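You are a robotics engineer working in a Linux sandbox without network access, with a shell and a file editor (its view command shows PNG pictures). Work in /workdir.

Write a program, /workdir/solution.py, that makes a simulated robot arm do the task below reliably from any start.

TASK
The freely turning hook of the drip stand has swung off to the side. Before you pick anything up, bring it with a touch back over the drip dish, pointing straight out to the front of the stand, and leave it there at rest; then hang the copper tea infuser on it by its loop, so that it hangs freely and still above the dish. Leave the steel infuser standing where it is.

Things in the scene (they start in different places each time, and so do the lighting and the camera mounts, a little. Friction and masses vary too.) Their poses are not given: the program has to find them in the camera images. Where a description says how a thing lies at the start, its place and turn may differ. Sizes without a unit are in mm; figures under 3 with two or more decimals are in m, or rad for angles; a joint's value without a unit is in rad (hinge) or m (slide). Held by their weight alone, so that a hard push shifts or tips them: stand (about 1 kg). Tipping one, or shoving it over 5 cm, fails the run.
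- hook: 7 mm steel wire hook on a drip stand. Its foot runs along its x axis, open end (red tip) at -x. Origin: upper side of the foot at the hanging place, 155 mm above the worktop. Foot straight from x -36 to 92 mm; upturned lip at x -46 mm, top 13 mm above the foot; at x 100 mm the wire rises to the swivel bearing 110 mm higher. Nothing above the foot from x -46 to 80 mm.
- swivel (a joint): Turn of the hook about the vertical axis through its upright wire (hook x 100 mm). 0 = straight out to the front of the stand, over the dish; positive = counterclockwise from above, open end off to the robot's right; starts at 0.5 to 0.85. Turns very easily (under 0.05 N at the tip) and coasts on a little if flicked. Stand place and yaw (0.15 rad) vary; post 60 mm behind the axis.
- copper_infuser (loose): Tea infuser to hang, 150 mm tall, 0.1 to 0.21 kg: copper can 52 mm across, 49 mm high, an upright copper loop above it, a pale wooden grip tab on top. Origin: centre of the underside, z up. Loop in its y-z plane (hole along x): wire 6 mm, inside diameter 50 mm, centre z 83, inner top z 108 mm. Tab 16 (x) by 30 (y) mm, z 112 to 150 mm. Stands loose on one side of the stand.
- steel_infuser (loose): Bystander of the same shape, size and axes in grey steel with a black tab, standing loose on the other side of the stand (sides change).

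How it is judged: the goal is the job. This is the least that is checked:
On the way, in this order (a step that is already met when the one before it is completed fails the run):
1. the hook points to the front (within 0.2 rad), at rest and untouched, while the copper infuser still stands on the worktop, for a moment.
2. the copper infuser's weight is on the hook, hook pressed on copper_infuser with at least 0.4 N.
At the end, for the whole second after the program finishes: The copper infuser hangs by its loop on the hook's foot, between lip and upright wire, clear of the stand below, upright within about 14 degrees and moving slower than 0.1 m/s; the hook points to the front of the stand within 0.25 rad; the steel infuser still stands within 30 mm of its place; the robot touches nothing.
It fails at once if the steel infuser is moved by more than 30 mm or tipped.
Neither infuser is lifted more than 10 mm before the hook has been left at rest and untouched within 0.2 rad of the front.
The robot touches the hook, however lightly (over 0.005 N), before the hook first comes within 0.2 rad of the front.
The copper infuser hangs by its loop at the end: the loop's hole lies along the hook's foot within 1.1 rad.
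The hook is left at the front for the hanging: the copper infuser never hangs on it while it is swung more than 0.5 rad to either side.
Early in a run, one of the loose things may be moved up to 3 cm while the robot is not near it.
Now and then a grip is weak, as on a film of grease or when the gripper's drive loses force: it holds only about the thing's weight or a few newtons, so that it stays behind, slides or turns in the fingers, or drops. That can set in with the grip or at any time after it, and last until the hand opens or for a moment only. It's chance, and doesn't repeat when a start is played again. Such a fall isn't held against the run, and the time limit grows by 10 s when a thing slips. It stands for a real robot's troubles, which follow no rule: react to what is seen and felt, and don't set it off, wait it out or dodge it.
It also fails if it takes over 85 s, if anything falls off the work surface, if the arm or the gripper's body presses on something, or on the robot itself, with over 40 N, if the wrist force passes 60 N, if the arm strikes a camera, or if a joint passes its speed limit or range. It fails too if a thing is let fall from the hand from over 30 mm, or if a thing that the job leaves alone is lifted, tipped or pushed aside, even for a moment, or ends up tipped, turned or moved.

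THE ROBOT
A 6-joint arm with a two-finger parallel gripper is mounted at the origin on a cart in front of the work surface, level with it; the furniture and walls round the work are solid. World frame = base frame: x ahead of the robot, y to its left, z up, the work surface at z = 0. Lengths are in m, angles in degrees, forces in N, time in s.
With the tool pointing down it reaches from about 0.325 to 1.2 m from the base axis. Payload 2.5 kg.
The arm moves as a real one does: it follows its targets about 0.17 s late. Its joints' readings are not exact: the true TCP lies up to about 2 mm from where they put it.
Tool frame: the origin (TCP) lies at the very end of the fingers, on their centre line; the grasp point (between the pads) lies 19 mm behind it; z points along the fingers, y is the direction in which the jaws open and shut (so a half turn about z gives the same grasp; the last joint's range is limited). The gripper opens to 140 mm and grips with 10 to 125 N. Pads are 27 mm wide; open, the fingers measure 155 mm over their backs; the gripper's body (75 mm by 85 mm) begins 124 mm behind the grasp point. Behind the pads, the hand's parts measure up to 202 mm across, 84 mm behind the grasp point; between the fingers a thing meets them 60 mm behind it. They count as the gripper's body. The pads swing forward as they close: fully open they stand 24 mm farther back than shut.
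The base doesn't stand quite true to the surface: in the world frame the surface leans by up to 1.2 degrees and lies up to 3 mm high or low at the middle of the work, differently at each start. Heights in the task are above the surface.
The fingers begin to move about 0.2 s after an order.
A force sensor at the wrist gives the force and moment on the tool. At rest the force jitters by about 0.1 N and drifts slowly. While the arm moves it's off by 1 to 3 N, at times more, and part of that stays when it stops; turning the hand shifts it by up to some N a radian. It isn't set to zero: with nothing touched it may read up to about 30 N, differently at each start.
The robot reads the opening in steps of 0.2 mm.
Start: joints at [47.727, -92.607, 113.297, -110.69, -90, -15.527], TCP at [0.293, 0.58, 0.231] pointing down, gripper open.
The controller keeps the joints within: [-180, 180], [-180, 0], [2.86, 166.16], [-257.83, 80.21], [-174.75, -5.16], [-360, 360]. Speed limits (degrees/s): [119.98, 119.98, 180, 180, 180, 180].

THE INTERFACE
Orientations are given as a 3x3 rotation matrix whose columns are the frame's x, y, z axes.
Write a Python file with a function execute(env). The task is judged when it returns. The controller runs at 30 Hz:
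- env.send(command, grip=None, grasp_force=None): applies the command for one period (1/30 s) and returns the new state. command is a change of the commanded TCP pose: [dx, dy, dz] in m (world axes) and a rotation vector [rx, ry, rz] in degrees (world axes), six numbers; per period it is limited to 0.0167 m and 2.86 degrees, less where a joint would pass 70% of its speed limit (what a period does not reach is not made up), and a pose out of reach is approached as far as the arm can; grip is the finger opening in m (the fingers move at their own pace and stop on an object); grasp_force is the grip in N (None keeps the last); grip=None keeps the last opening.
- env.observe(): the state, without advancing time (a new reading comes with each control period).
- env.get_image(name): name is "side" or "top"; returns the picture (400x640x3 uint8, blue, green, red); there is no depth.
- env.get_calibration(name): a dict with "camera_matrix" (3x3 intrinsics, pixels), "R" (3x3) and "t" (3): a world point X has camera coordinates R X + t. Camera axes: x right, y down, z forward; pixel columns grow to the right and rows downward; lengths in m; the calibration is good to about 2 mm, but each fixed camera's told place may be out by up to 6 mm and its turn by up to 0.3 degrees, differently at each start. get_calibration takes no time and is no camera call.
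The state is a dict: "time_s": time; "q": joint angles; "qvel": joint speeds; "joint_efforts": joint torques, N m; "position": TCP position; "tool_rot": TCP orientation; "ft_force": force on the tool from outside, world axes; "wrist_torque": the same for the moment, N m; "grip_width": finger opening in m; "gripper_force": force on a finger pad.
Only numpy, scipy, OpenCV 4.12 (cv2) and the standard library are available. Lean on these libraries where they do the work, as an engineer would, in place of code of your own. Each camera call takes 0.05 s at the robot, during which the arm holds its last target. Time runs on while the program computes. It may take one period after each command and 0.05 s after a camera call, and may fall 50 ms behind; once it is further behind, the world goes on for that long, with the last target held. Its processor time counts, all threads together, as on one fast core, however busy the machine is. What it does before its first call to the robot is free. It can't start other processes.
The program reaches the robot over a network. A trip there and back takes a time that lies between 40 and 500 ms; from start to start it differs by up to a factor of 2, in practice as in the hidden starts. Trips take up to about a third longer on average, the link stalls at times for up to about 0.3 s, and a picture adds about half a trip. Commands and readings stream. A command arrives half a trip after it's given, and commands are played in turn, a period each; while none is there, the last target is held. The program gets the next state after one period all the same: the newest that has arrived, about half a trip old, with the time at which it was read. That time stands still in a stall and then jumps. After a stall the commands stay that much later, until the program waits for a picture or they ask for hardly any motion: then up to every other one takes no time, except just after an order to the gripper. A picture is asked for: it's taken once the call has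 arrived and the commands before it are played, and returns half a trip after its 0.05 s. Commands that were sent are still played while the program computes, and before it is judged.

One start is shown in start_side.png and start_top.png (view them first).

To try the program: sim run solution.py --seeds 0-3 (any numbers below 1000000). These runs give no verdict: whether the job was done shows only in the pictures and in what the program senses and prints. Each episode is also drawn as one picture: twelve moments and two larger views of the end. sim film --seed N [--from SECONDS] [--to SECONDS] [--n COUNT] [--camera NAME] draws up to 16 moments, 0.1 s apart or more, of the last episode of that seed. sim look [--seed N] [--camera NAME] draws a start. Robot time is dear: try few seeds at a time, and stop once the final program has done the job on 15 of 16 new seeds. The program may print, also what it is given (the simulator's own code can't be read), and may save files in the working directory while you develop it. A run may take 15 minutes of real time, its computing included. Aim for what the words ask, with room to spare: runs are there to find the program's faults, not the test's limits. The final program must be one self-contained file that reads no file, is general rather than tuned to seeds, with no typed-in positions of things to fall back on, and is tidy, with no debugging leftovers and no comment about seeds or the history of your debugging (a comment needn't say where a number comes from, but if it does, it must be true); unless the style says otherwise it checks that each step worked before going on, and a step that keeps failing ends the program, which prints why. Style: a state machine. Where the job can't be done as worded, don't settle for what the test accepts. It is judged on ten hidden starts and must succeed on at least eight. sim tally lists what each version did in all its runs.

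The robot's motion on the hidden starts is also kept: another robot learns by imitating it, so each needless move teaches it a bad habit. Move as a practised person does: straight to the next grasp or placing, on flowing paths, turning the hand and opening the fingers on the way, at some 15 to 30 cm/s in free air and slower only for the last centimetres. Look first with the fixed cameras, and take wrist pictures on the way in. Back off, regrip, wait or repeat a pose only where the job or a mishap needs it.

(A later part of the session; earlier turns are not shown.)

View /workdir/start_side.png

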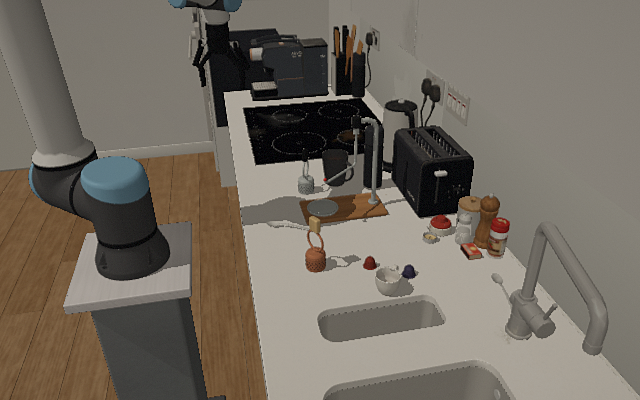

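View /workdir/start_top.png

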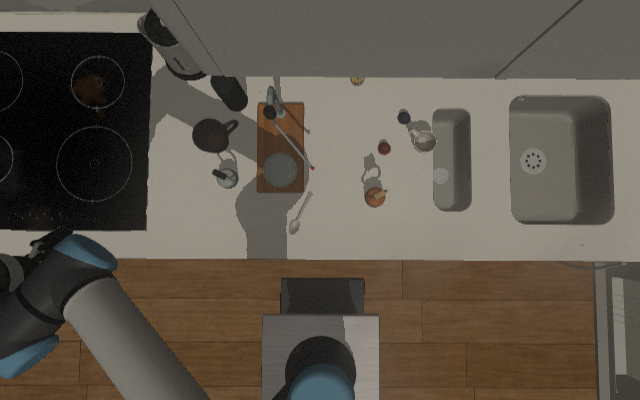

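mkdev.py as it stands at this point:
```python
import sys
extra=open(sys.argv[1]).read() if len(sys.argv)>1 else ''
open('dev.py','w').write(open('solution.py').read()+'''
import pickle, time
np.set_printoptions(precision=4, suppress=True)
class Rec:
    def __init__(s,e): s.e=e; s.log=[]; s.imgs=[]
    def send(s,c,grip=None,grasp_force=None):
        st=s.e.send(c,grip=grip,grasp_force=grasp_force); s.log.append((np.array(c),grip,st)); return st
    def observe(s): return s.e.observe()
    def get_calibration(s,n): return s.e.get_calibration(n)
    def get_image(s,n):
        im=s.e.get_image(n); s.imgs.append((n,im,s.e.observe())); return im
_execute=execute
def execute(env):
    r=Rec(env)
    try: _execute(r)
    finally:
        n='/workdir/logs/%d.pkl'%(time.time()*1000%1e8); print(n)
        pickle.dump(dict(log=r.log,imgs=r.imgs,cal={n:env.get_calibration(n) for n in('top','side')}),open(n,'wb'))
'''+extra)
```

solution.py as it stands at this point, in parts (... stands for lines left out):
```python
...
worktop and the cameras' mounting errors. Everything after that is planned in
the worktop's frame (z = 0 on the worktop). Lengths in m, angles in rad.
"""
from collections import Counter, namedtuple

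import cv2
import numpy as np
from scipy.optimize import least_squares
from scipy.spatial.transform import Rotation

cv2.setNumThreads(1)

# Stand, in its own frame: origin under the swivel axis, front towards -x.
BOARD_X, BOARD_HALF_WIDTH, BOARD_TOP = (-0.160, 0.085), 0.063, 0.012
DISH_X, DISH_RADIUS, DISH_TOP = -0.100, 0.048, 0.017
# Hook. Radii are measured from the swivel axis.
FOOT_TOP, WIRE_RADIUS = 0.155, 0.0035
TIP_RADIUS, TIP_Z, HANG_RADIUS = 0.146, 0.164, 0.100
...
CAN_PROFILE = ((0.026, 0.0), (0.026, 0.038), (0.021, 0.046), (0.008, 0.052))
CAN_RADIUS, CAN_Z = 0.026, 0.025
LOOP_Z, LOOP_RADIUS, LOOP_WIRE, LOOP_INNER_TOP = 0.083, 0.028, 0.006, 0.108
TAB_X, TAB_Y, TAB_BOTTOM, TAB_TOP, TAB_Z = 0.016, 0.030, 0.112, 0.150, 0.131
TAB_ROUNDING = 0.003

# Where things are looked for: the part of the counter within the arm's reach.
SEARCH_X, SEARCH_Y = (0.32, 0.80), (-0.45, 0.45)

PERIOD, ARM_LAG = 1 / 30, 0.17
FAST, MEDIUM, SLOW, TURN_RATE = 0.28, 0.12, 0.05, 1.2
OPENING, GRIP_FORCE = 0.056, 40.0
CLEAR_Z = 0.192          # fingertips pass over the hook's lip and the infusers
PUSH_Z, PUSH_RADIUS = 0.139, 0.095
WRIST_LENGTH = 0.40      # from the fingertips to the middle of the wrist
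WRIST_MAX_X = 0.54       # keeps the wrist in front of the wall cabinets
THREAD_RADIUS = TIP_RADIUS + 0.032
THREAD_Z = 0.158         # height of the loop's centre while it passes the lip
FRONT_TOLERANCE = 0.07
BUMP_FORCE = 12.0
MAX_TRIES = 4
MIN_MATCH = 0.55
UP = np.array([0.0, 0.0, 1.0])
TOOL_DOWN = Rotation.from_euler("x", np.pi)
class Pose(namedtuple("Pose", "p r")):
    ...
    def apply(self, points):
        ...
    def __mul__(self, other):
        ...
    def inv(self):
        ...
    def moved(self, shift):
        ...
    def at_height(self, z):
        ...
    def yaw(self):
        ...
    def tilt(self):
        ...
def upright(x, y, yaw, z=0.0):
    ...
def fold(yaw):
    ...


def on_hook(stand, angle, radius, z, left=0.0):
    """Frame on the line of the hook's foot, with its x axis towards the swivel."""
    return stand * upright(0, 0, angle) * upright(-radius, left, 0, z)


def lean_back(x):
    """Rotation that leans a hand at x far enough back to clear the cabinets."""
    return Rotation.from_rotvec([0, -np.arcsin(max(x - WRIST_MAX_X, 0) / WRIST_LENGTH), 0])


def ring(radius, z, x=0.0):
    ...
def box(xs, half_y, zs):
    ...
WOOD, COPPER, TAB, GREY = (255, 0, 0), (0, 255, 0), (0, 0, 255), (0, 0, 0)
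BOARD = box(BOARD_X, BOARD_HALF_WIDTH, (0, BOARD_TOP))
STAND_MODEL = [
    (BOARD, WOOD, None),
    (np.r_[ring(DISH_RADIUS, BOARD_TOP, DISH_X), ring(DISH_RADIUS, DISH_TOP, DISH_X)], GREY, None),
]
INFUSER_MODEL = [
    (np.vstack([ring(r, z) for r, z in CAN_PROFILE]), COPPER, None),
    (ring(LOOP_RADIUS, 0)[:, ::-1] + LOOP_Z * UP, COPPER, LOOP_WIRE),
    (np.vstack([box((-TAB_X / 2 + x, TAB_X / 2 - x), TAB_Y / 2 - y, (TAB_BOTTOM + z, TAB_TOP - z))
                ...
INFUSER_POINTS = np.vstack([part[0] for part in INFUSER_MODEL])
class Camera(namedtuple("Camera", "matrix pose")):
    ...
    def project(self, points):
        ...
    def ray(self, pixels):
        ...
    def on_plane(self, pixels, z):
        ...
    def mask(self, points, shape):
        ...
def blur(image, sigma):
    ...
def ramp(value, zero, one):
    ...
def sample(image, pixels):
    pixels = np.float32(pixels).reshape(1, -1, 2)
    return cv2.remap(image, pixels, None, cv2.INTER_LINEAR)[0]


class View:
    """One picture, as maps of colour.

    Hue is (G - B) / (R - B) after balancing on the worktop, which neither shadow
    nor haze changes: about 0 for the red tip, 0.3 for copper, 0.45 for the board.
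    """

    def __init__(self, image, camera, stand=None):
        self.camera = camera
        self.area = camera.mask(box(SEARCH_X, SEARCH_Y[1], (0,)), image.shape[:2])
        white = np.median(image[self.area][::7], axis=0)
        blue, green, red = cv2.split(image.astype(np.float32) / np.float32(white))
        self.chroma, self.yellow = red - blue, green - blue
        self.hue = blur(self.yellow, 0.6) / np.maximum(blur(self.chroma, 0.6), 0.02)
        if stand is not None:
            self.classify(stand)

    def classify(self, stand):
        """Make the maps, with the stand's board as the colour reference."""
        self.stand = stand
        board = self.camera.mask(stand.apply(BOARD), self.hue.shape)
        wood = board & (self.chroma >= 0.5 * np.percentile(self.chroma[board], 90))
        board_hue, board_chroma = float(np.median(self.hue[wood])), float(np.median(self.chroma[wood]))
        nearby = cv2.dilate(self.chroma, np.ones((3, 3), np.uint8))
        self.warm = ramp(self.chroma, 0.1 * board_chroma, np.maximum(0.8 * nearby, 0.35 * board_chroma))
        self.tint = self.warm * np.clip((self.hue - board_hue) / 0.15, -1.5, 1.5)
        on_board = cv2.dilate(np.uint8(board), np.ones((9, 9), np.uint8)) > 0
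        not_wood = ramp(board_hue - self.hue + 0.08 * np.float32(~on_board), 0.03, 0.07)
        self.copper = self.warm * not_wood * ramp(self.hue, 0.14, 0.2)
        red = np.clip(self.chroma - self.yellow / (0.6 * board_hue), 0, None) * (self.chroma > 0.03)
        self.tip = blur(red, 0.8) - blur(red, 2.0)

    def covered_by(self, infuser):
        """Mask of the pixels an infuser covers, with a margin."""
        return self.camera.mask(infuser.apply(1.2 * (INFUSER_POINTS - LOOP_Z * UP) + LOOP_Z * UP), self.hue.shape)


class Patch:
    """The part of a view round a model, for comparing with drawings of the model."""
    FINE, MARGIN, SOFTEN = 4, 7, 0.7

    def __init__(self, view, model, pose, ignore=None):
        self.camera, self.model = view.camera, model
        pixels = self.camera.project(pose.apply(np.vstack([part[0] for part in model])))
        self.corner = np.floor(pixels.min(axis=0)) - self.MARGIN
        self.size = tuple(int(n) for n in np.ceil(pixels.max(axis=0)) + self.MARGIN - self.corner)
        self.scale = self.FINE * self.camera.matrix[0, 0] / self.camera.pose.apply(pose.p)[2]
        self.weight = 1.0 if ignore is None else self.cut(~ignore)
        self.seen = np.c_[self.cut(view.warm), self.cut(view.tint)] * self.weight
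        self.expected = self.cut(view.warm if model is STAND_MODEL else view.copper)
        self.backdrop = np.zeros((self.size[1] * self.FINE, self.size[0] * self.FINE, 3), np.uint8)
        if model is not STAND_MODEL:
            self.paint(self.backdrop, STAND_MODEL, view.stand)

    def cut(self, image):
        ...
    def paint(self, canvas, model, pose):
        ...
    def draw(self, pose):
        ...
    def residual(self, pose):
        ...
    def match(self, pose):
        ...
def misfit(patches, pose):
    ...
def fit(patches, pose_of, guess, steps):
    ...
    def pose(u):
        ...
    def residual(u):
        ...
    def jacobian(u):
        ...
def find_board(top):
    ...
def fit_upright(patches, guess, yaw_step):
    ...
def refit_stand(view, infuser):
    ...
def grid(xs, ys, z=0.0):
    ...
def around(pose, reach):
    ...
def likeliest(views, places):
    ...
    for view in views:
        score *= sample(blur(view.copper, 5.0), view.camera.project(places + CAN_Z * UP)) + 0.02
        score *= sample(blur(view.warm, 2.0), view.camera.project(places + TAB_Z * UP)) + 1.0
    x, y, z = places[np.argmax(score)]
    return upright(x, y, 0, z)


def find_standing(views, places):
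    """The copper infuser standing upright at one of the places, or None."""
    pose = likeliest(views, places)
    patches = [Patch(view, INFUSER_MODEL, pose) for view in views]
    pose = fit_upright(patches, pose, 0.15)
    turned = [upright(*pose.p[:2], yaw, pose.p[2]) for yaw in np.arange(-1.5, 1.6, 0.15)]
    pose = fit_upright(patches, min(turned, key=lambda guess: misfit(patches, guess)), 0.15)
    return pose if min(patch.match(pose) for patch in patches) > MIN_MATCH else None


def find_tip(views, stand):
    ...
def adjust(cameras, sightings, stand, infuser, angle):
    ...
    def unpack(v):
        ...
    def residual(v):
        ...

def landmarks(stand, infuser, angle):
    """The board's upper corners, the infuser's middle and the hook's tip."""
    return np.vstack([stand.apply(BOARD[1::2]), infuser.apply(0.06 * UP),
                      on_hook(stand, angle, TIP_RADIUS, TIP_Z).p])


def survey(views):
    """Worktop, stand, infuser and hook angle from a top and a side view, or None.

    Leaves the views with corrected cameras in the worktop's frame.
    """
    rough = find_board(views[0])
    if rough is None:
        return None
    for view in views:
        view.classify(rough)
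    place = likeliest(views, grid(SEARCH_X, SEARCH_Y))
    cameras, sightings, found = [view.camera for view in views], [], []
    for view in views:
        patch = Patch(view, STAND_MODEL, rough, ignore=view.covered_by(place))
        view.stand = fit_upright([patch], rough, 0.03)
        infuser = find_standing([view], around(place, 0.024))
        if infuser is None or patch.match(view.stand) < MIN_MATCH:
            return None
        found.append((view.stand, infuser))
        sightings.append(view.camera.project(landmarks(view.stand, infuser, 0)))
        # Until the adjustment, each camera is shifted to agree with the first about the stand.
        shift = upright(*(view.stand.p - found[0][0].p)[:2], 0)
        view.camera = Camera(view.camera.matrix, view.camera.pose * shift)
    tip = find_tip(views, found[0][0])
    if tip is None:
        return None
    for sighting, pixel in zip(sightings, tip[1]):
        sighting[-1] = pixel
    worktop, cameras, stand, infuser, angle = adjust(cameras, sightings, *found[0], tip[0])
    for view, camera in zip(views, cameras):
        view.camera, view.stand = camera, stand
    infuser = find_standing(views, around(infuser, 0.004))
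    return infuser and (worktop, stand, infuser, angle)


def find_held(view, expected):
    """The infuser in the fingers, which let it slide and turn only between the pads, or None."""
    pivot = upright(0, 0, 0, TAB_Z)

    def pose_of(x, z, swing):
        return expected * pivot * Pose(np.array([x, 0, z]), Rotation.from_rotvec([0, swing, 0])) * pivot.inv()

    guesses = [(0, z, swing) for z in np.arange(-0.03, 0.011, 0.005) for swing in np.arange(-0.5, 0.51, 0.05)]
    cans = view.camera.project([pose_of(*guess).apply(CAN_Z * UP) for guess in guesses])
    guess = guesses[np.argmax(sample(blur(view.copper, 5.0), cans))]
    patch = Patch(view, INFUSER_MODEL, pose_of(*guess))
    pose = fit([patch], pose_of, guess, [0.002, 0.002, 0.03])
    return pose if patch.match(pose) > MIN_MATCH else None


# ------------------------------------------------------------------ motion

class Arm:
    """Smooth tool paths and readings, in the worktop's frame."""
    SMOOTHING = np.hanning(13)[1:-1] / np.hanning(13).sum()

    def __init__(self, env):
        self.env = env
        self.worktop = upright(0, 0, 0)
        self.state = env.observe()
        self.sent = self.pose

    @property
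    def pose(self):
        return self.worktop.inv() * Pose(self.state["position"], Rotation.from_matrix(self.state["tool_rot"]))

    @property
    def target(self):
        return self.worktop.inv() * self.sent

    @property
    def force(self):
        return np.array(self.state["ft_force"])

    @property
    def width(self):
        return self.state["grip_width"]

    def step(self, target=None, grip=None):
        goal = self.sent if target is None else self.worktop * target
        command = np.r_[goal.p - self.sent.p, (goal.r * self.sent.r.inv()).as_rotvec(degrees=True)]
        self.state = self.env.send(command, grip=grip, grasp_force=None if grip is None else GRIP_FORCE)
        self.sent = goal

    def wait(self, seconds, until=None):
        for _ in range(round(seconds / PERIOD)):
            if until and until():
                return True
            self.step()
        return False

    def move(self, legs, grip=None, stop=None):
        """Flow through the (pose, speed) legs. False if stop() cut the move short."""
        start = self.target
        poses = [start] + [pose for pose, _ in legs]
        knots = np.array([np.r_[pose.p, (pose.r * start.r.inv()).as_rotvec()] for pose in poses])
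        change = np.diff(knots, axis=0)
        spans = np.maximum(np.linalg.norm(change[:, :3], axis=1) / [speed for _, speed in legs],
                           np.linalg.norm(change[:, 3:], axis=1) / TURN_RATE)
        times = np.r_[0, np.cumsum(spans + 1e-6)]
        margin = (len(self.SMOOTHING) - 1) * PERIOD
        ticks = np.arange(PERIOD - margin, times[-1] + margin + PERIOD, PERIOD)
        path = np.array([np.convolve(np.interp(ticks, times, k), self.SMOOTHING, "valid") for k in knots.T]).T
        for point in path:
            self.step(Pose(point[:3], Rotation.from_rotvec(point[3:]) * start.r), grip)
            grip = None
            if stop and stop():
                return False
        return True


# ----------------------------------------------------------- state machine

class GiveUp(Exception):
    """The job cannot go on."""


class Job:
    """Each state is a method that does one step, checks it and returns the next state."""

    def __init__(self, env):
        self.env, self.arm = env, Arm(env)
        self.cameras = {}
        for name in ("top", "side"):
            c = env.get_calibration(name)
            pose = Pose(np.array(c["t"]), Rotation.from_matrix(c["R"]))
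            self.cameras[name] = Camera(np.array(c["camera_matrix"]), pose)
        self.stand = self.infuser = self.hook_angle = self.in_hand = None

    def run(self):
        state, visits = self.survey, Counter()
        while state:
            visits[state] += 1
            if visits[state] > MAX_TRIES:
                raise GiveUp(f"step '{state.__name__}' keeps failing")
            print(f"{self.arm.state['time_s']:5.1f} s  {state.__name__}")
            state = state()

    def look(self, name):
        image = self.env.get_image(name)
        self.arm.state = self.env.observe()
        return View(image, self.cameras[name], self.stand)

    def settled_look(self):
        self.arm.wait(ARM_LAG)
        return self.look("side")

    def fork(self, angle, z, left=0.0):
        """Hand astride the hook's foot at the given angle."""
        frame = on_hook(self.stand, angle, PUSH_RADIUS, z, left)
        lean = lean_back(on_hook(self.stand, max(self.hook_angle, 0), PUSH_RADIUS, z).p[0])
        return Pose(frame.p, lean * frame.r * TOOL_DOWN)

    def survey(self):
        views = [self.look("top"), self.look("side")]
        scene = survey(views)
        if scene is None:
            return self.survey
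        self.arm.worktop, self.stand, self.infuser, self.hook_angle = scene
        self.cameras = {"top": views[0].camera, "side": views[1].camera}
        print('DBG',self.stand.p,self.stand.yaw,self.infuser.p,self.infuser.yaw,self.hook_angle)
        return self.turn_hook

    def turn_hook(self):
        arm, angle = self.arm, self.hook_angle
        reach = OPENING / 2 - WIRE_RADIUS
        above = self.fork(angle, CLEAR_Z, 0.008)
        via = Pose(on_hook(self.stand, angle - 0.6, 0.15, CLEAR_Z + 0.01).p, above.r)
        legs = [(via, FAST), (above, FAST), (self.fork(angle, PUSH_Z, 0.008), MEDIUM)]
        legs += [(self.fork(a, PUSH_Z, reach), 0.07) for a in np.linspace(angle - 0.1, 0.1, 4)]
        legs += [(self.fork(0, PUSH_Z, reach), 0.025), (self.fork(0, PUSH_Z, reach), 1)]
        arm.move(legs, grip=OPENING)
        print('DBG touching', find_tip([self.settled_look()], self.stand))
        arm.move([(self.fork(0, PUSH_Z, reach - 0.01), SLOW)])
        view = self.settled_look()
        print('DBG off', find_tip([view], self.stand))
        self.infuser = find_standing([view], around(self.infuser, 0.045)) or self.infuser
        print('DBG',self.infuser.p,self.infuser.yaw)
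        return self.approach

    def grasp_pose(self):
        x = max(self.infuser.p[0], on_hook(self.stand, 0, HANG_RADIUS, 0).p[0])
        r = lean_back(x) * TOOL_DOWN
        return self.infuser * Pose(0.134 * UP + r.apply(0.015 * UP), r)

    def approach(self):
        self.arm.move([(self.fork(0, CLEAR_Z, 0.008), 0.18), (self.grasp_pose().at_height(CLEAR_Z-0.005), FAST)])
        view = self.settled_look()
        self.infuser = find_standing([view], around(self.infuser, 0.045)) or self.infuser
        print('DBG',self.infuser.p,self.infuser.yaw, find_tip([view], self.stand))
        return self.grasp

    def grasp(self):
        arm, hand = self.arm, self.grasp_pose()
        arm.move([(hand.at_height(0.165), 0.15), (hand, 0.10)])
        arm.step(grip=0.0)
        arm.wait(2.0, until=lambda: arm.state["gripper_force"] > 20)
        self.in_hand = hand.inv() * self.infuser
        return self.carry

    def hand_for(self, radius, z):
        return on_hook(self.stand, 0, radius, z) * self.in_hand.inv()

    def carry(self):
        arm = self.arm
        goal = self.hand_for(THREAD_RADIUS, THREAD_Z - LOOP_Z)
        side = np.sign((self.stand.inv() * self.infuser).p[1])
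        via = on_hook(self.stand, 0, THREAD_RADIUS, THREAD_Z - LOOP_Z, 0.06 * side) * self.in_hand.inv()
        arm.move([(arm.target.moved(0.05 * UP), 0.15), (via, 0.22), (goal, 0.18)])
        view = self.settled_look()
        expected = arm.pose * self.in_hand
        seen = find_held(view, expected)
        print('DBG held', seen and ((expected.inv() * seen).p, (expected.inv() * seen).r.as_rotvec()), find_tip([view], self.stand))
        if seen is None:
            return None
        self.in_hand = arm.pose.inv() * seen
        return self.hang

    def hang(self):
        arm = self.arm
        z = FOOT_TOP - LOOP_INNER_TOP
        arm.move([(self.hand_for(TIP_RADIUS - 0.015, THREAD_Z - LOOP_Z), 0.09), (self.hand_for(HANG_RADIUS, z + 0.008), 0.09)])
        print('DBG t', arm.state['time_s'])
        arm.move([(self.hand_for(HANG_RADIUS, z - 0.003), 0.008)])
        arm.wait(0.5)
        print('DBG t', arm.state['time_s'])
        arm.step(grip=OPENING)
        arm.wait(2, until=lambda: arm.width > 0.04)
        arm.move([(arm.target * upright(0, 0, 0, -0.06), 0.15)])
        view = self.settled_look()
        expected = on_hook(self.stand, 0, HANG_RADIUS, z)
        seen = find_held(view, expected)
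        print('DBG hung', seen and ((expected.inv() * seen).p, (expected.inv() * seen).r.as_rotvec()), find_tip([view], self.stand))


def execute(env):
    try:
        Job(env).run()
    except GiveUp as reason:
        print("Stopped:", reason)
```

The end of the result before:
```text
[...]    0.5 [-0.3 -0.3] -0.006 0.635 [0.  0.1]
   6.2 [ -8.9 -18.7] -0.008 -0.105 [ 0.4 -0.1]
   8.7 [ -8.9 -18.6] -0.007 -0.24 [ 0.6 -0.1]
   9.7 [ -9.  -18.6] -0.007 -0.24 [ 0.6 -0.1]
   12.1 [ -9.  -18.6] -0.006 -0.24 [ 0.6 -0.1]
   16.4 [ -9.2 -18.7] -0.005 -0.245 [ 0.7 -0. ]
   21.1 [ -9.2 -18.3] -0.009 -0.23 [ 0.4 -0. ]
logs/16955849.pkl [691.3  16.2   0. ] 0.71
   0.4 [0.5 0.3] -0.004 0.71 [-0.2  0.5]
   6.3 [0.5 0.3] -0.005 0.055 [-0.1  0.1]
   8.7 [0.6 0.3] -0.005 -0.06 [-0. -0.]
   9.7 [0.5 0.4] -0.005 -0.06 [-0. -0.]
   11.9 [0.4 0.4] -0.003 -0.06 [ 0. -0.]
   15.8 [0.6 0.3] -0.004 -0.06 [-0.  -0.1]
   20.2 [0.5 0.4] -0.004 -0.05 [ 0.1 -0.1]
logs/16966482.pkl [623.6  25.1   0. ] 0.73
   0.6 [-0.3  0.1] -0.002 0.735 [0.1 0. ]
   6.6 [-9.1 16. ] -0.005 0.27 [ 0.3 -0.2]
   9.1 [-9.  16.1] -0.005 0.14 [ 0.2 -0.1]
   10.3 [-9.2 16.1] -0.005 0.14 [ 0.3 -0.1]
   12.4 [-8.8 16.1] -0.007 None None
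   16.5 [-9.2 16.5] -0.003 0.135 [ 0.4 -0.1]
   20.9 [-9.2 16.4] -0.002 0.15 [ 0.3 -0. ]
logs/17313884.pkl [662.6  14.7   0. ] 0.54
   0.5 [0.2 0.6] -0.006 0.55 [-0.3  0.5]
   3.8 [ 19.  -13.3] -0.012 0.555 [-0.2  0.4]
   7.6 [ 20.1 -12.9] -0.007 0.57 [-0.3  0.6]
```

```bash
cd /workdir; python3 - <<'E'
s=open('solution.py').read()
s=s[:s.index('def find_held(')]+'''def find_held(view, expected):
    """The infuser near the expected pose, free to shift and swing in its x-z plane, or None."""
    can = upright(0, 0, 0, CAN_Z)

    def pose_of(x, z, swing):
        return expected * can * Pose(np.array([x, 0, z]), Rotation.from_rotvec([0, swing, 0])) * can.inv()

    shifts = grid((-0.04, 0.04), (-0.032, 0.02))[:, [0, 2, 1]]
    copper = sample(blur(view.copper, 5.0), view.camera.project((expected * can).apply(shifts)))
    x, _, z = shifts[np.argmax(copper)]
    patch = Patch(view, INFUSER_MODEL, pose_of(x, z, 0), margin=12)
    swing = min(np.arange(-0.4, 0.41, 0.08), key=lambda s: misfit([patch], pose_of(x, z, s)))
    pose = fit([patch], pose_of, [x, z, swing], [0.002, 0.002, 0.03])
    return pose if patch.match(pose) > MIN_MATCH else None


def find_fallen(views):
    """The infuser anywhere on the counter, standing or lying, or None. Needs both views."""
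    places = np.vstack([grid(SEARCH_X, SEARCH_Y, CAN_RADIUS + z) for z in (0, BOARD_TOP)])
    copper = [sample(blur(view.copper, 5.0), view.camera.project(places)) for view in views]
    centre = places[np.argmax(np.prod(copper, axis=0))]

    def about(point, turn):
        return Pose(point - turn.apply(CAN_Z * UP), turn)

    angles = [(0, 0, roll) for roll in np.arange(0, np.pi, 0.2)]
    angles += [(heading, np.pi / 2, 0) for heading in np.arange(0, 2 * np.pi, 0.13)]
    pose = about(centre, Rotation.identity())
    patches = [Patch(view, INFUSER_MODEL, pose, margin=55) for view in views]
    pose = min((about(centre, turn) for turn in Rotation.from_euler("ZYZ", angles)), key=lambda p: misfit(patches, p))
    patches = [Patch(view, INFUSER_MODEL, pose, margin=12) for view in views]
    for _ in range(2):
        pose = min((pose * upright(0, 0, roll) for roll in np.arange(0, np.pi, 0.2)), key=lambda p: misfit(patches, p))
        pose = fit(patches, lambda *v, turn=pose.r: about(np.array(v[:3]), turn * Rotation.from_rotvec(v[3:])),
                   [*pose.apply(CAN_Z * UP), 0, 0, 0], [0.002] * 3 + [0.03, 0.03, 0.15])
    return pose if min(patch.match(pose) for patch in patches) > MIN_MATCH else None


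# ------------------------------------------------------------------ motion

class Arm:
    """Smooth tool paths and readings, in the worktop's frame."""
    SMOOTHING = np.hanning(13)[1:-1] / np.hanning(13).sum()

    def __init__(self, env):
        self.env = env
        self.worktop = upright(0, 0, 0)
        self.state = env.observe()
        self.sent = self.pose

    @property
    def pose(self):
        return self.worktop.inv() * Pose(np.array(self.state["position"]), Rotation.from_matrix(self.state["tool_rot"]))

    @property
    def target(self):
        return self.worktop.inv() * self.sent

    @property
    def force(self):
        return np.array(self.state["ft_force"])

    @property
    def width(self):
        return self.state["grip_width"]

    def empty(self):
        return self.width < 0.6 * TAB_X

    def step(self, target=None, **grip):
        goal = self.sent if target is None else self.worktop * target
        command = np.r_[goal.p - self.sent.p, (goal.r * self.sent.r.inv()).as_rotvec(degrees=True)]
        self.state = self.env.send(command, **grip)
        self.sent = goal

    def wait(self, seconds, until=lambda: False):
        for _ in range(round(seconds / PERIOD)):
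            if until():
                break
            self.step()
        return until()

    def path(self, legs):
        """Poses, a period apart, through the (pose, speed) legs with the corners rounded."""
        poses = [self.target] + [pose for pose, _ in legs]
        points, turns = np.array([pose.p for pose in poses]), Rotation.concatenate([pose.r for pose in poses])
        spans = np.maximum(np.linalg.norm(np.diff(points, axis=0), axis=1) / [speed for _, speed in legs],
                           (turns[1:] * turns[:-1].inv()).magnitude() / TURN_RATE)
        times = np.r_[0, np.cumsum(spans + 1e-6)]
        margin = (len(self.SMOOTHING) - 1) * PERIOD
        ticks = np.clip(np.arange(PERIOD - margin, times[-1] + margin + PERIOD, PERIOD), 0, times[-1])
        quats = Slerp(times, turns)(ticks).as_quat()
        quats[1:] *= np.cumprod(np.sign((quats[1:] * quats[:-1]).sum(axis=1)))[:, None]
        columns = [np.interp(ticks, times, axis) for axis in points.T] + list(quats.T)
        rows = np.array([np.convolve(column, self.SMOOTHING, "valid") for column in columns]).T
        return [Pose(row[:3], Rotation.from_quat(row[3:])) for row in rows]

    def move(self, legs, opening=None, holding=False):
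        """Flow through the legs. False if the hand met something, or lost what it was holding."""
        rest, trail = self.force, []
        for pose in self.path(legs):
            self.step(pose, grip=opening)
            opening = None
            trail.append(self.pose)
            if holding and self.empty():
                return False
            if np.linalg.norm(self.force - rest) > BUMP_FORCE:
                print("        bumped into something")
                self.give_way(trail[max(len(trail) - 4, 0)])
                return False
        return True

    def give_way(self, pose):
        """Take the target back to a pose the arm has just passed, as fast as the controller allows."""
        start = self.target
        turn = (pose.r * start.r.inv()).as_rotvec()
        steps = 1 + int(max(np.linalg.norm(pose.p - start.p) / 0.012, np.linalg.norm(turn) / 0.04))
        for share in np.arange(1, steps + 1) / steps:
            self.step(Pose(start.p + share * (pose.p - start.p), Rotation.from_rotvec(share * turn) * start.r))

    def lower_until_touch(self, depth):
        """Creep down until the load is felt to rest on something, and take the pressure off again."""
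        floor, readings = self.target.p[2] - depth, []
        for _ in range(round(5.0 / PERIOD)):
            lead = self.pose.p[2] - self.target.p[2]
            creeping = self.target.p[2] > floor and (lead < 0.003 or not readings)
            self.step(self.target.moved(-CREEP * PERIOD * UP) if creeping else None)
            readings.append(self.force[2])
            if self.empty() or self.pose.p[2] < floor + 0.0002:
                return False
            if len(readings) > 8 and min(readings[-2:]) - np.median(readings[:-2]) > TOUCH_FORCE:
                self.give_way(self.target.at_height(self.pose.p[2] + 0.0005))
                return True
        return False

    def close(self, force, narrowest):
        """Shut the fingers. True if they hold something the size of the tab."""
        self.step(grip=0.0, grasp_force=force)
        widths = []

        def stopped():
            widths.append((self.state["time_s"], self.width))
            earlier = [width for time, width in widths if time < widths[-1][0] - 0.06]
            return bool(earlier) and self.width < OPENING - 0.005 and abs(self.width - earlier[-1]) < 0.0005

        self.wait(2.0, until=stopped)
        return narrowest - 0.005 < self.width < TAB_Y + 0.006

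    def open(self):
        self.step(grip=OPENING)
        if not self.wait(2.0, until=lambda: self.width > TAB_Y + 0.008):
            raise GiveUp("the fingers do not open")


# ----------------------------------------------------------- state machine

class GiveUp(Exception):
    """The job cannot go on."""


class Job:
    """Each state is a method that does one step, checks it and returns the next state.

    survey > reach_hook > push_hook > check_hook > grasp > carry > check_hold > hang > check_hung

    After a mishap, relocate, search, stand_up and put_back lead back to that line.
    """

    def __init__(self, env):
        self.env, self.arm = env, Arm(env)
        self.park = self.arm.pose
        self.cameras = {}
        for name in ("top", "side"):
            told = env.get_calibration(name)
            pose = Pose(np.array(told["t"]), Rotation.from_matrix(told["R"]))
            self.cameras[name] = Camera(np.array(told["camera_matrix"]), pose)
        self.stand = None
        self.hook_angle = None
        self.infuser = None      # where it was last seen
        self.home = None         # where it stood before it was first picked up
        self.in_hand = None      # its pose in the tool's frame
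        self.fork_lean = None

    def run(self):
        state, visits = self.survey, Counter()
        while state:
            visits[state] += 1
            if visits[state] > MAX_TRIES:
                raise GiveUp(f"the step '{state.__name__}' keeps failing")
            print(f"{self.arm.state['time_s']:5.1f} s  {state.__name__}")
            state = state()

    # -- looking

    def look(self, name):
        image = self.env.get_image(name)
        self.arm.state = self.env.observe()
        return View(image, self.cameras[name], self.stand)

    def look_again(self):
        """Side view with the arm at rest. Follows the stand; the hook's angle is None if hidden."""
        self.arm.wait(ARM_LAG)
        view = self.look("side")
        stand = refit_stand(view, self.infuser)
        if stand and np.linalg.norm(stand.p - self.stand.p) > 0.003:
            self.stand = stand
            view.classify(stand)
        tip = find_tip([view], self.stand)
        return view, tip and tip[0]

    def hanging(self, view, angle):
        """Whether the infuser is seen hanging upright on the hook's foot."""
        expected = on_hook(self.stand, angle, HANG_RADIUS, HUNG_Z)
        seen = find_held(view, expected)
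        if seen is None:
            return False
        x, _, z = (expected.inv() * seen).apply(LOOP_INNER_TOP * UP) - LOOP_INNER_TOP * UP
        print('DBG hung', x, z, seen.tilt, angle)
        return seen.tilt < 0.2 and abs(z) < 0.01 and x > HANG_RADIUS - TIP_RADIUS

    # -- hand poses

    def fork(self, angle, z, left=0.0, radius=PUSH_RADIUS):
        """The open hand astride the line of the hook's foot."""
        frame = on_hook(self.stand, angle, radius, z, left)
        return Pose(frame.p, self.fork_lean * frame.r * TOOL_DOWN)

    def grasp_pose(self):
        """Pads on the tab's narrow sides, which centres the loop between the fingers."""
        furthest = max(self.infuser.p[0], on_hook(self.stand, 0, HANG_RADIUS, 0).p[0])
        turn = lean_back(furthest) * TOOL_DOWN
        return self.infuser * Pose(GRASP_Z * UP + turn.apply(0.015 * UP), turn)

    def holding_at(self, radius, z, left=0.0):
        """The hand's pose that puts the infuser on the line of the hook's foot."""
        return on_hook(self.stand, self.hook_angle, radius, z, left) * self.in_hand.inv()

    def rise(self, z=CLEAR_Z):
        """Leg straight up to a height; none if the hand is there already."""
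        hand = self.arm.target
        return [(hand.at_height(z), MEDIUM)] if hand.p[2] < z - 0.01 else []

    # -- states: the job

    def survey(self):
        views = [self.look("top"), self.look("side")]
        scene = survey_scene(views)
        if scene is None:
            return self.survey
        self.arm.worktop, self.stand, self.infuser, self.hook_angle = scene
        self.cameras = {"top": views[0].camera, "side": views[1].camera}
        print('DBG', self.stand.p, self.stand.yaw, (self.stand.inv()*self.infuser).p, self.infuser.yaw, self.hook_angle)
        return self.reach_hook

    def reach_hook(self):
        """Come over the hook from the front, and see whether it is still where it was."""
        angle = self.hook_angle
        self.fork_lean = lean_back(on_hook(self.stand, abs(angle), PUSH_RADIUS, 0).p[0])
        above = self.fork(angle, CLEAR_Z, radius=0.125)
        legs = self.rise()
        if np.linalg.norm((self.arm.target.p - above.p)[:2]) > 0.12:
            side = np.sign((above.inv() * self.arm.target).p[1]) * -1
            legs.append((Pose(on_hook(self.stand, angle - 0.6 * side, 0.16, CLEAR_Z).p, above.r), FAST))
        if not self.arm.move(legs + [(above, FAST)], opening=OPENING):
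            return self.reach_hook
        o=self.stand
        view, angle = self.look_again()
        if angle is None:
            return self.search
        self.hook_angle = angle
        i=self.infuser
        self.infuser = find_standing([view], around(self.infuser, 0.045)) or self.infuser
        print('DBG moved', self.stand.p-o.p, self.stand.yaw-o.yaw, self.infuser.p-i.p, self.infuser.yaw-i.yaw, angle)
        return self.push_hook

    def push_hook(self):
        """One pad walks the foot round to the front, slowing so that it does not coast, and backs off."""
        side, size = np.sign(self.hook_angle), abs(self.hook_angle)
        touching = side * (OPENING / 2 - WIRE_RADIUS)
        legs = []
        if self.arm.target.p[2] > FOOT_TOP:
            self.fork_lean = lean_back(on_hook(self.stand, size, PUSH_RADIUS, 0).p[0])
            legs = [(self.fork(self.hook_angle, 0.183, radius=0.108), MEDIUM), (self.fork(self.hook_angle, PUSH_Z), 0.10)]
        for angle, speed in ((0.7, 0.07), (0.5, 0.07), (0.3, 0.07), (0.1, 0.05)):
            if angle < size - 0.05:
                legs.append((self.fork(side * angle, PUSH_Z, touching), speed))
        legs.append((self.fork(0, PUSH_Z, touching), 0.025))
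        if not self.arm.move(legs):
            return self.reach_hook
        self.arm.move([(self.fork(0, PUSH_Z, touching - side * 0.012), 0.08)])
        return self.check_hook

    def check_hook(self):
        o=self.stand
        view, angle = self.look_again()
        if angle is None:
            return self.search
        self.hook_angle = angle
        if abs(angle) < 0.2:
            # The pad left the foot on the arm's centre line, so what remains is the cameras' sideways error.
            self.arm.worktop *= upright(0, 0, 0).moved(self.stand.r.apply([0, angle * PUSH_RADIUS, 0]))
        print('DBG angle', angle)
        if abs(angle) > FRONT_TOLERANCE:
            return self.push_hook
        seen = find_standing([view], around(self.infuser, 0.045), CLEAR_MATCH)
        if seen is None:
            return self.look_from_above
        print('DBG late', self.stand.p-o.p, seen.p-self.infuser.p)
        self.infuser = seen
        return self.grasp

    def look_from_above(self):
        """The hand hid the infuser: look once more from just over it."""
        self.arm.move(self.rise() + [(self.grasp_pose().at_height(CLEAR_Z), FAST)])
        return self.relocate

    def grasp(self):
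        if self.infuser.tilt > 0.3:
            return self.stand_up
        hand = self.grasp_pose()
        over = hand.at_height(max(CLEAR_Z, hand.p[2] + 0.065))
        legs = self.rise() + [(over, FAST), (hand.moved(0.025 * UP), MEDIUM), (hand, 0.08)]
        if not (self.arm.move(legs, opening=OPENING) and self.arm.close(GRIP_FORCE, TAB_Y)):
            return self.relocate
        self.home = self.home or self.infuser
        self.in_hand = hand.inv() * self.infuser
        return self.carry

    def carry(self):
        """Lift, and bring the loop round in front of the hook's tip."""
        left = np.clip((self.stand.inv() * self.infuser).p[1] / 2, -0.06, 0.06)
        legs = [(self.arm.target.moved(0.05 * UP), MEDIUM),
                (self.holding_at(WAIT_RADIUS, THREAD_Z, left), 0.24),
                (self.holding_at(WAIT_RADIUS, THREAD_Z), MEDIUM)]
        if self.arm.move(legs, holding=True):
            return self.check_hold
        return self.relocate if self.arm.empty() else self.put_back

    def check_hold(self):
        """See how the infuser sits in the fingers and that the hook still points to the front."""
        self.infuser = self.arm.target * self.in_hand
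        view, angle = self.look_again()
        if self.arm.empty():
            return self.relocate
        seen = find_held(view, self.infuser)
        if seen is None:
            return self.check_hold
        print('DBG held', (self.infuser.inv()*seen).p, seen.tilt, angle)
        self.in_hand = self.arm.target.inv() * seen
        if angle is not None:
            self.hook_angle = angle
        return self.hang if seen.tilt < 0.25 and abs(self.hook_angle) < 2 * FRONT_TOLERANCE else self.put_back

    def hang(self):
        """Pass the loop over the lip, lower it until the hook bears it, and let go."""
        arm = self.arm
        past_lip = self.holding_at(TIP_RADIUS - 0.018, THREAD_Z)
        legs = [(past_lip, 0.11), (self.holding_at(HANG_RADIUS, HUNG_Z + 0.005), 0.08)]
        if arm.move(legs, holding=True) and arm.lower_until_touch(0.013):
            print('DBG contact', (arm.pose*self.in_hand).p[2]-HUNG_Z)
            arm.open()
            arm.move([(arm.target * upright(0, 0, 0, -0.055), MEDIUM)])
            return self.check_hung
        if not arm.empty():
            arm.move([(past_lip, 0.08), (self.holding_at(WAIT_RADIUS, THREAD_Z), 0.08)], holding=True)
        return self.relocate if arm.empty() else self.check_hold

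    def check_hung(self):
        self.infuser = on_hook(self.stand, self.hook_angle, HANG_RADIUS, HUNG_Z)
        view, angle = self.look_again()
        if angle is None or not self.hanging(view, angle):
            return self.search
        return self.finish(angle)

    def finish(self, angle):
        if abs(angle) > 0.2:
            raise GiveUp(f"the infuser hangs, but the hook has swung to {angle:+.2f} rad")
        print(f"Done: the infuser hangs on the hook, which points {angle:+.2f} rad from the front.")

    # -- states: mishaps

    def relocate(self):
        """The infuser is not in the hand: open, and look for it from where the arm is."""
        arm = self.arm
        if arm.width < TAB_Y + 0.008:
            arm.open()
        near_hook = np.linalg.norm((arm.target.p - on_hook(self.stand, 0, HANG_RADIUS, 0).p)[:2]) < 0.07
        legs = self.rise(OVER_HUNG_Z if near_hook else CLEAR_Z)
        if legs:
            arm.move(legs)
        view, angle = self.look_again()
        if near_hook and angle is not None and self.hanging(view, angle):
            return self.finish(angle)
        seen = find_standing([view], around(upright(*arm.target.p[:2], 0), 0.14), CLEAR_MATCH)
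        if seen is None or off_board(self.stand, seen) < 0.05:
            return self.search
        self.infuser = seen
        if angle is not None:
            self.hook_angle = angle
        return self.resume()

    def search(self):
        """Move out of the top camera's way and look with both."""
        legs = self.rise(OVER_HUNG_Z)
        front = Pose(on_hook(self.stand, 0, 0.2, OVER_HUNG_Z).p, self.arm.target.r)
        if (self.stand.inv() * self.arm.target).p[1] < 0.1:
            legs.append((front, FAST))
        self.arm.move(legs + [(self.park, FAST)], opening=OPENING)
        side, _ = self.look_again()
        views = [self.look("top"), side]
        tip = find_tip(views, self.stand)
        if tip is None:
            return self.search
        self.hook_angle = tip[0]
        if self.hanging(side, self.hook_angle):
            return self.finish(self.hook_angle)
        seen = find_fallen(views)
        if seen is None:
            return self.search
        print('DBG fallen', seen.p, seen.r.apply(UP), seen.yaw)
        self.infuser = seen * upright(0, 0, fold(seen.yaw) - seen.yaw) if seen.tilt < 0.3 else seen
        return self.resume()

    def resume(self):
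        if self.infuser.tilt > 0.3:
            return self.stand_up
        return self.grasp if abs(self.hook_angle) < 1.5 * FRONT_TOLERANCE else self.reach_hook

    def stand_up(self):
        """Take the fallen infuser by its tab from above and stand it where it stood before."""
        arm, home = self.arm, self.home or self.infuser
        tab, axis = self.infuser.apply(GRASP_Z * UP), self.infuser.r.apply(UP)
        x, y, _ = self.stand.inv().apply(tab)
        if x > -TIP_RADIUS - 0.04 and abs(y) < 0.08:
            raise GiveUp("the infuser has fallen under the hook, out of the hand's reach")
        # The hand ends up level, pointing in from the counter's front and side, away from the stand.
        inward = -np.sign((self.stand.inv() * home).p[1]) * np.pi / 3
        heading = inward + (np.arctan2(axis[1], axis[0]) - inward + np.pi) % (2 * np.pi) - np.pi

        def down(point, yaw, z):
            return upright(*point[:2], yaw, z) * Pose(np.zeros(3), TOOL_DOWN)

        hand = down(tab, heading, max(tab[2] - 0.012, 0.006))
        start, start_yaw = arm.target.p, fold(arm.target.yaw)
        legs = [(down(start + share * (tab - start), start_yaw + share * (heading - start_yaw), OVER_HUNG_Z), FAST)
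                for share in (1 / 3, 2 / 3, 1)]
        legs += [(hand.moved(0.04 * UP), MEDIUM), (hand, 0.04)]
        if not (arm.move(legs, opening=OPENING) and arm.close(FIRM_GRIP_FORCE, TAB_X)):
            return self.relocate
        lying = Pose(self.infuser.p, Rotation.from_euler("ZY", [heading, self.infuser.tilt]))
        upright_hand = upright(*home.p[:2], inward, 0.006) * lying.inv() * hand
        aside = upright(*home.p[:2], inward).apply([-0.10, 0, 0])
        legs = [(hand.moved(0.05 * UP), 0.10), (down(aside, heading, 0.12), 0.2)]
        legs += [(down(aside, yaw, 0.2), MEDIUM) for yaw in np.linspace(heading, inward, 4)[1:]]
        legs += [(upright_hand.moved(0.04 * UP), 0.06), (upright_hand, 0.05)]
        if arm.move(legs, holding=True):
            arm.lower_until_touch(0.016)
        arm.open()
        back = arm.target * upright(0, 0, 0, -0.04)
        arm.move([(back, MEDIUM), (back.at_height(CLEAR_Z), MEDIUM), (down(back.p, inward, CLEAR_Z + 0.02), 0.02)])
        return self.relocate

    def put_back(self):
        """Stand the infuser back in its place, to free the hand or to grip afresh."""
        hand = self.home * self.in_hand.inv()
        left = np.clip((self.stand.inv() * self.home).p[1], -0.06, 0.06)
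        front = on_hook(self.stand, 0, WAIT_RADIUS + 0.01, THREAD_Z, left) * self.in_hand.inv()
        legs = [(front, MEDIUM), (hand.moved(0.05 * UP), 0.2), (hand.moved(0.006 * UP), 0.06)]
        if self.arm.move(legs, holding=True):
            self.arm.lower_until_touch(0.016)
        return self.relocate


def execute(env):
    try:
        Job(env).run()
    except GiveUp as reason:
        print("Stopped:", reason)
'''
s=s.replace("import Rotation\n","import Rotation, Slerp\n")
s=s.replace("def survey(views)","def survey_scene(views)")
s=s.replace("FINE, MARGIN, SOFTEN = 4, 7, 0.7","FINE, SOFTEN = 4, 0.7").replace("pose, ignore=None):","pose, ignore=None, margin=7):").replace("self.MARGIN","margin")
s=s.replace("def find_standing(views, places):","def find_standing(views, places, min_match=MIN_MATCH):").replace('''    pose = fit_upright(patches, min(turned, key=lambda guess: misfit(patches, guess)), 0.15)
    return pose if min(patch.match(pose) for patch in patches) > MIN_MATCH''','''    pose = fit_upright(patches, min(turned, key=lambda guess: misfit(patches, guess)), 0.15)
    return pose if min(patch.match(pose) for patch in patches) > min_match''')
s=s.replace('''    pixels = np.float32(pixels).reshape(1, -1, 2)
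    return cv2.remap(image, pixels, None, cv2.INTER_LINEAR)[0]''','''    return map_coordinates(image, pixels.T[::-1], order=1)''').replace("from scipy.optimize","from scipy.ndimage import map_coordinates\nfrom scipy.optimize")
s=s.replace('''def lean_back(x)''','''def off_board(stand, pose):
    """How far a place lies outside the stand's board."""
    x, y, _ = stand.inv().apply(pose.p)
    return max(BOARD_X[0] - x, x - BOARD_X[1], abs(y) - BOARD_HALF_WIDTH)


def lean_back(x)''')
a=s.index("PERIOD, ARM_LAG"); b=s.index("UP = np")
s=s[:a]+'''MIN_MATCH, CLEAR_MATCH = 0.55, 0.75    # share of a thing that must show: at least, and to grasp by

PERIOD, ARM_LAG = 1 / 30, 0.17
FAST, MEDIUM, CREEP, TURN_RATE = 0.28, 0.16, 0.006, 1.2
OPENING, GRIP_FORCE, FIRM_GRIP_FORCE = 0.056, 18.0, 70.0
TOUCH_FORCE, BUMP_FORCE = 1.0, 12.0
CLEAR_Z = 0.192                        # the fingertips clear the hook's lip and standing infusers
OVER_HUNG_Z = 0.225                    # the fingertips clear a hanging infuser
PUSH_Z, PUSH_RADIUS = 0.139, 0.095
GRASP_Z = 0.134                        # where the pads' centre line crosses the tab
WAIT_RADIUS = TIP_RADIUS + 0.045       # the held infuser is looked at here, in front of the tip
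THREAD_Z = 0.159 - LOOP_Z              # the infuser's height when its loop is centred on the lip
HUNG_Z = FOOT_TOP - LOOP_INNER_TOP
WRIST_LENGTH = 0.40                    # from the fingertips to the middle of the wrist
WRIST_MAX_X = 0.54                     # keeps the wrist in front of the wall cabinets
FRONT_TOLERANCE = 0.08
MAX_TRIES = 4

'''+s[b:]
open('solution.py','w').write(s)
E
sed -i 's/survey(vs)/survey_scene(vs)/' tv.py ts.py; python3 tv.py | tail -3; python3 mkdev.py; sim run dev.py --seeds 1-6 | cut -c1-170
```

```text
1.72s [0.532 0.09 ] 0.11 an 0.72 [0.72, 0.72] [-0.074  0.213] yaw -0.20 -0.21 -0.21 m 0.88 0.86 [-0.1 -0.1 -0.1  0.4 -0.5 -2.4 -0.  -0.2 -0.2] [0.36, 0.36]
1.00s [0.576 0.041] -0.14 an 0.72 [0.72, 0.72] [-0.009 -0.198] yaw 0.31 0.30 0.35 m 0.84 0.82 [ 0.   0.1 -0.2  0.6 -0.4 -0.   0.4 -0.2 -0.2] [0.3, 0.35]
[-0.08  0.07 -0.02  0.32 -0.16  0.15  0.08  0.03 -0.13] [0.16 0.16 0.14 0.21 0.4  0.98 0.26 0.38 0.28]
seed 1: ran (21.67 s, 0.26 s of it while the program computed)
  peaks (forces smoothed over 0.04 s; joint_speed as a share of its limit): {'wrist_N': 9.48, 'joint_speed': 0.32}
  printed:
      0.0 s  survey
    DBG [0.6138 0.0061 0.    ] 0.12635467686604882 [-0.031   0.3626  0.    ] 0.22926900291411376 0.6247008257696139
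      0.5 s  reach_hook
    DBG moved [0. 0. 0.] 0.0 [-0.0018  0.0006  0.    ] -0.06820410654506934 0.6300000000000012
      4.0 s  push_hook
      7.0 s  check_hook
    DBG angle -0.23999999999999955
      7.5 s  push_hook
      9.7 s  check_hook
    DBG angle -0.004999999999999338
    DBG late [0. 0. 0.] [ 0.0012 -0.001   0.    ]
     10.1 s  grasp
     13.3 s  carry
     15.9 s  check_hold
    DBG held [-0.0017 -0.      0.0017] 0.012761725787824868 -0.004999999999999338
     16.3 s  hang
    DBG contact 0.0015594953759213576
     19.8 s  check_hung
    DBG hung 0.00026478308296877626 0.0010227700193811556 0.005036379558173912 -0.004999999999999338
    Done: the infuser hangs on the hook, which points -0.00 rad from the front.
    /workdir/logs/17977906.pkl
seed 2: ran (18.42 s, 0.14 s of it while the program computed)
  peaks (forces smoothed over 0.04 s; joint_speed as a share of its limit): {'wrist_N': 7.63, 'joint_speed': 0.3}
  printed:
      0.0 s  survey
    DBG [0.6913 0.0162 0.    ] -0.12092369754634541 [-0.1643  0.2772  0.    ] -0.263124595890265 0.7117780231909224
      0.4 s  reach_hook
    DBG moved [0. 0. 0.] 0.0 [0.0093 0.0296 0.    ] -0.006560591402146376 0.7150000000000014
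      3.9 s  push_hook
      7.0 s  check_hook
    DBG angle -0.0699999999999994
    DBG late [0. 0. 0.] [-0.0001  0.      0.    ]
      7.4 s  grasp
     10.3 s  carry
     12.3 s  check_hold
    DBG held [0.0007 0.     0.0008] 0.0030089858915141525 -0.0699999999999994
     12.7 s  hang
    DBG contact -0.0011076769698183664
     16.6 s  check_hung
    DBG hung -0.00030017112705403814 0.001860070381031434 0.002494662216318999 -0.05999999999999939
    Done: the infuser hangs on the hook, which points -0.06 rad from the front.
    /workdir/logs/17964059.pkl
seed 3: ran (21.37 s, 0.19 s of it while the program computed)
  peaks (forces smoothed over 0.04 s; joint_speed as a share of its limit): {'wrist_N': 11.15, 'joint_speed': 0.33}
  printed:
      0.0 s  survey
    DBG [ 0.6096 -0.0347  0.    ] 0.02792878941749375 [-0.2162 -0.2427  0.    ] 0.3242093501326649 0.5278090669013892
      0.6 s  reach_hook
    DBG moved [0. 0. 0.] 0.0 [-0.0002  0.0009  0.    ] 0.0015048594044392294 0.5350000000000013
      4.2 s  push_hook
      7.1 s  check_hook
    DBG angle 0.08500000000000074
      7.7 s  push_hook
      9.7 s  check_hook
    DBG angle -0.01999999999999935
    DBG late [0. 0. 0.] [0.0002 0.0004 0.    ]
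     10.2 s  grasp
     13.0 s  carry
     14.9 s  check_hold
    DBG held [ 0.0001 -0.     -0.0016] 0.01782906719136962 -0.014999999999999347
     15.4 s  hang
    DBG contact -0.0007694383062623184
     19.5 s  check_hung
    DBG hung -0.0003690449430431299 0.0005371483874938437 0.0063880369737036365 -0.004999999999999338
    Done: the infuser hangs on the hook, which points -0.00 rad from the front.
    /workdir/logs/17965178.pkl
seed 4: ran (25.0 s, 0.32 s of it while the program computed)
  peaks (forces smoothed over 0.04 s; joint_speed as a share of its limit): {'wrist_N': 13.6, 'joint_speed': 0.36}
  printed:
      0.0 s  survey
    DBG [0.6236 0.0251 0.    ] -0.13350576681614507 [-0.1496 -0.26    0.    ] 0.3582061613105188 0.7254714586677627
      0.6 s  reach_hook
    DBG moved [0. 0. 0.] 0.0 [0.0003 0.0005 0.    ] 0.009815577751244198 0.7350000000000014
      4.3 s  push_hook
      7.5 s  check_hook
    DBG angle 0.1450000000000008
      8.0 s  push_hook
     10.6 s  check_hook
    DBG angle -0.1799999999999995
     11.1 s  push_hook
     13.2 s  check_hook
    DBG angle 0.02500000000000069
    DBG late [0. 0. 0.] [ 0.     -0.0002  0.    ]
     13.8 s  grasp
     16.6 s  carry
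     18.6 s  check_hold
    DBG held [-0.0024  0.      0.0009] 0.0008249917301389528 0.010000000000000675
     19.1 s  hang
    DBG contact 0.00019673140452890203
     23.0 s  check_hung
    DBG hung 0.0009772116467565719 0.0011611126431944757 0.00562984756442146 0.020000000000000684
    Done: the infuser hangs on the hook, which points +0.02 rad from the front.
    /workdir/logs/18001860.pkl
seed 5: ran (17.4 s, 0.23 s of it while the program computed)
  peaks (forces smoothed over 0.04 s; joint_speed as a share of its limit): {'wrist_N': 8.47, 'joint_speed': 0.3}
  printed:
      0.0 s  survey
    DBG [0.6626 0.0147 0.    ] -0.07122935557080794 [-0.1645 -0.1751  0.    ] -0.41518022588971737 0.5385846049395211
      0.5 s  reach_hook
    DBG moved [ 0.0191 -0.0136  0.    ] -0.010744470521711208 [-0.0001 -0.0005  0.    ] -0.01672114469450059 0.5550000000000013
      3.8 s  push_hook
      6.9 s  check_hook
    DBG angle -0.04999999999999938
    DBG late [0. 0. 0.] [ 0.0001 -0.      0.    ]
      7.3 s  grasp
      9.8 s  carry
     11.4 s  check_hold
    DBG held [-0.0028  0.     -0.001 ] 0.010082679584991367 -0.04999999999999938
     11.8 s  hang
    DBG contact 8.585790380877256e-05
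     15.5 s  check_hung
    DBG hung 0.0010136754068599003 -0.00035998176076881827 0.004166505705729222 -0.05499999999999938
    Done: the infuser hangs on the hook, which points -0.05 rad from the front.
    /workdir/logs/18056491.pkl
seed 6: ran (24.12 s, 0.19 s of it while the program computed)
  peaks (forces smoothed over 0.04 s; joint_speed as a share of its limit): {'wrist_N': 17.18, 'joint_speed': 0.33}
  printed:
      0.0 s  survey
    DBG [ 0.6302 -0.0609  0.    ] -0.04177339268218183 [-0.1474  0.2724  0.    ] -0.15000000000000085 0.860351836535173
      0.5 s  reach_hook
    DBG moved [0. 0. 0.] 0.0 [-0.     -0.0005  0.    ] 0.0 0.8600000000000014
      4.2 s  push_hook
      7.5 s  check_hook
    DBG angle -0.16499999999999948
      8.0 s  push_hook
     10.3 s  check_hook
    DBG angle 0.1600000000000008
     10.8 s  push_hook
     12.8 s  check_hook
    DBG angle -0.01999999999999935
    DBG late [0. 0. 0.] [ 0.0002 -0.0004  0.    ]
     13.3 s  grasp
     16.1 s  carry
     18.0 s  check_hold
    DBG held [-0.0021  0.      0.0035] 0.004828875653211138 -0.01999999999999935
     18.5 s  hang
    DBG contact 0.0019952718846064504
     22.2 s  check_hung
    DBG hung 0.0010654425398847155 0.002158326166117122 0.0023530724294285738 -0.009999999999999343
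    Done: the infuser hangs on the hook, which points -0.01 rad from the front.
    /workdir/logs/18102310.pkl
seed 1 drawn, picture: /workdir/pics/film_30_1.png
seed 2 drawn, picture: /workdir/pics/film_30_2.png
seed 3 drawn, picture: /workdir/pics/film_30_3.png
seed 4 drawn, picture: /workdir/pics/film_30_4.png
seed 5 drawn, picture: /workdir/pics/film_30_5.png
seed 6 drawn, picture: /workdir/pics/film_30_6.png
6 run
```

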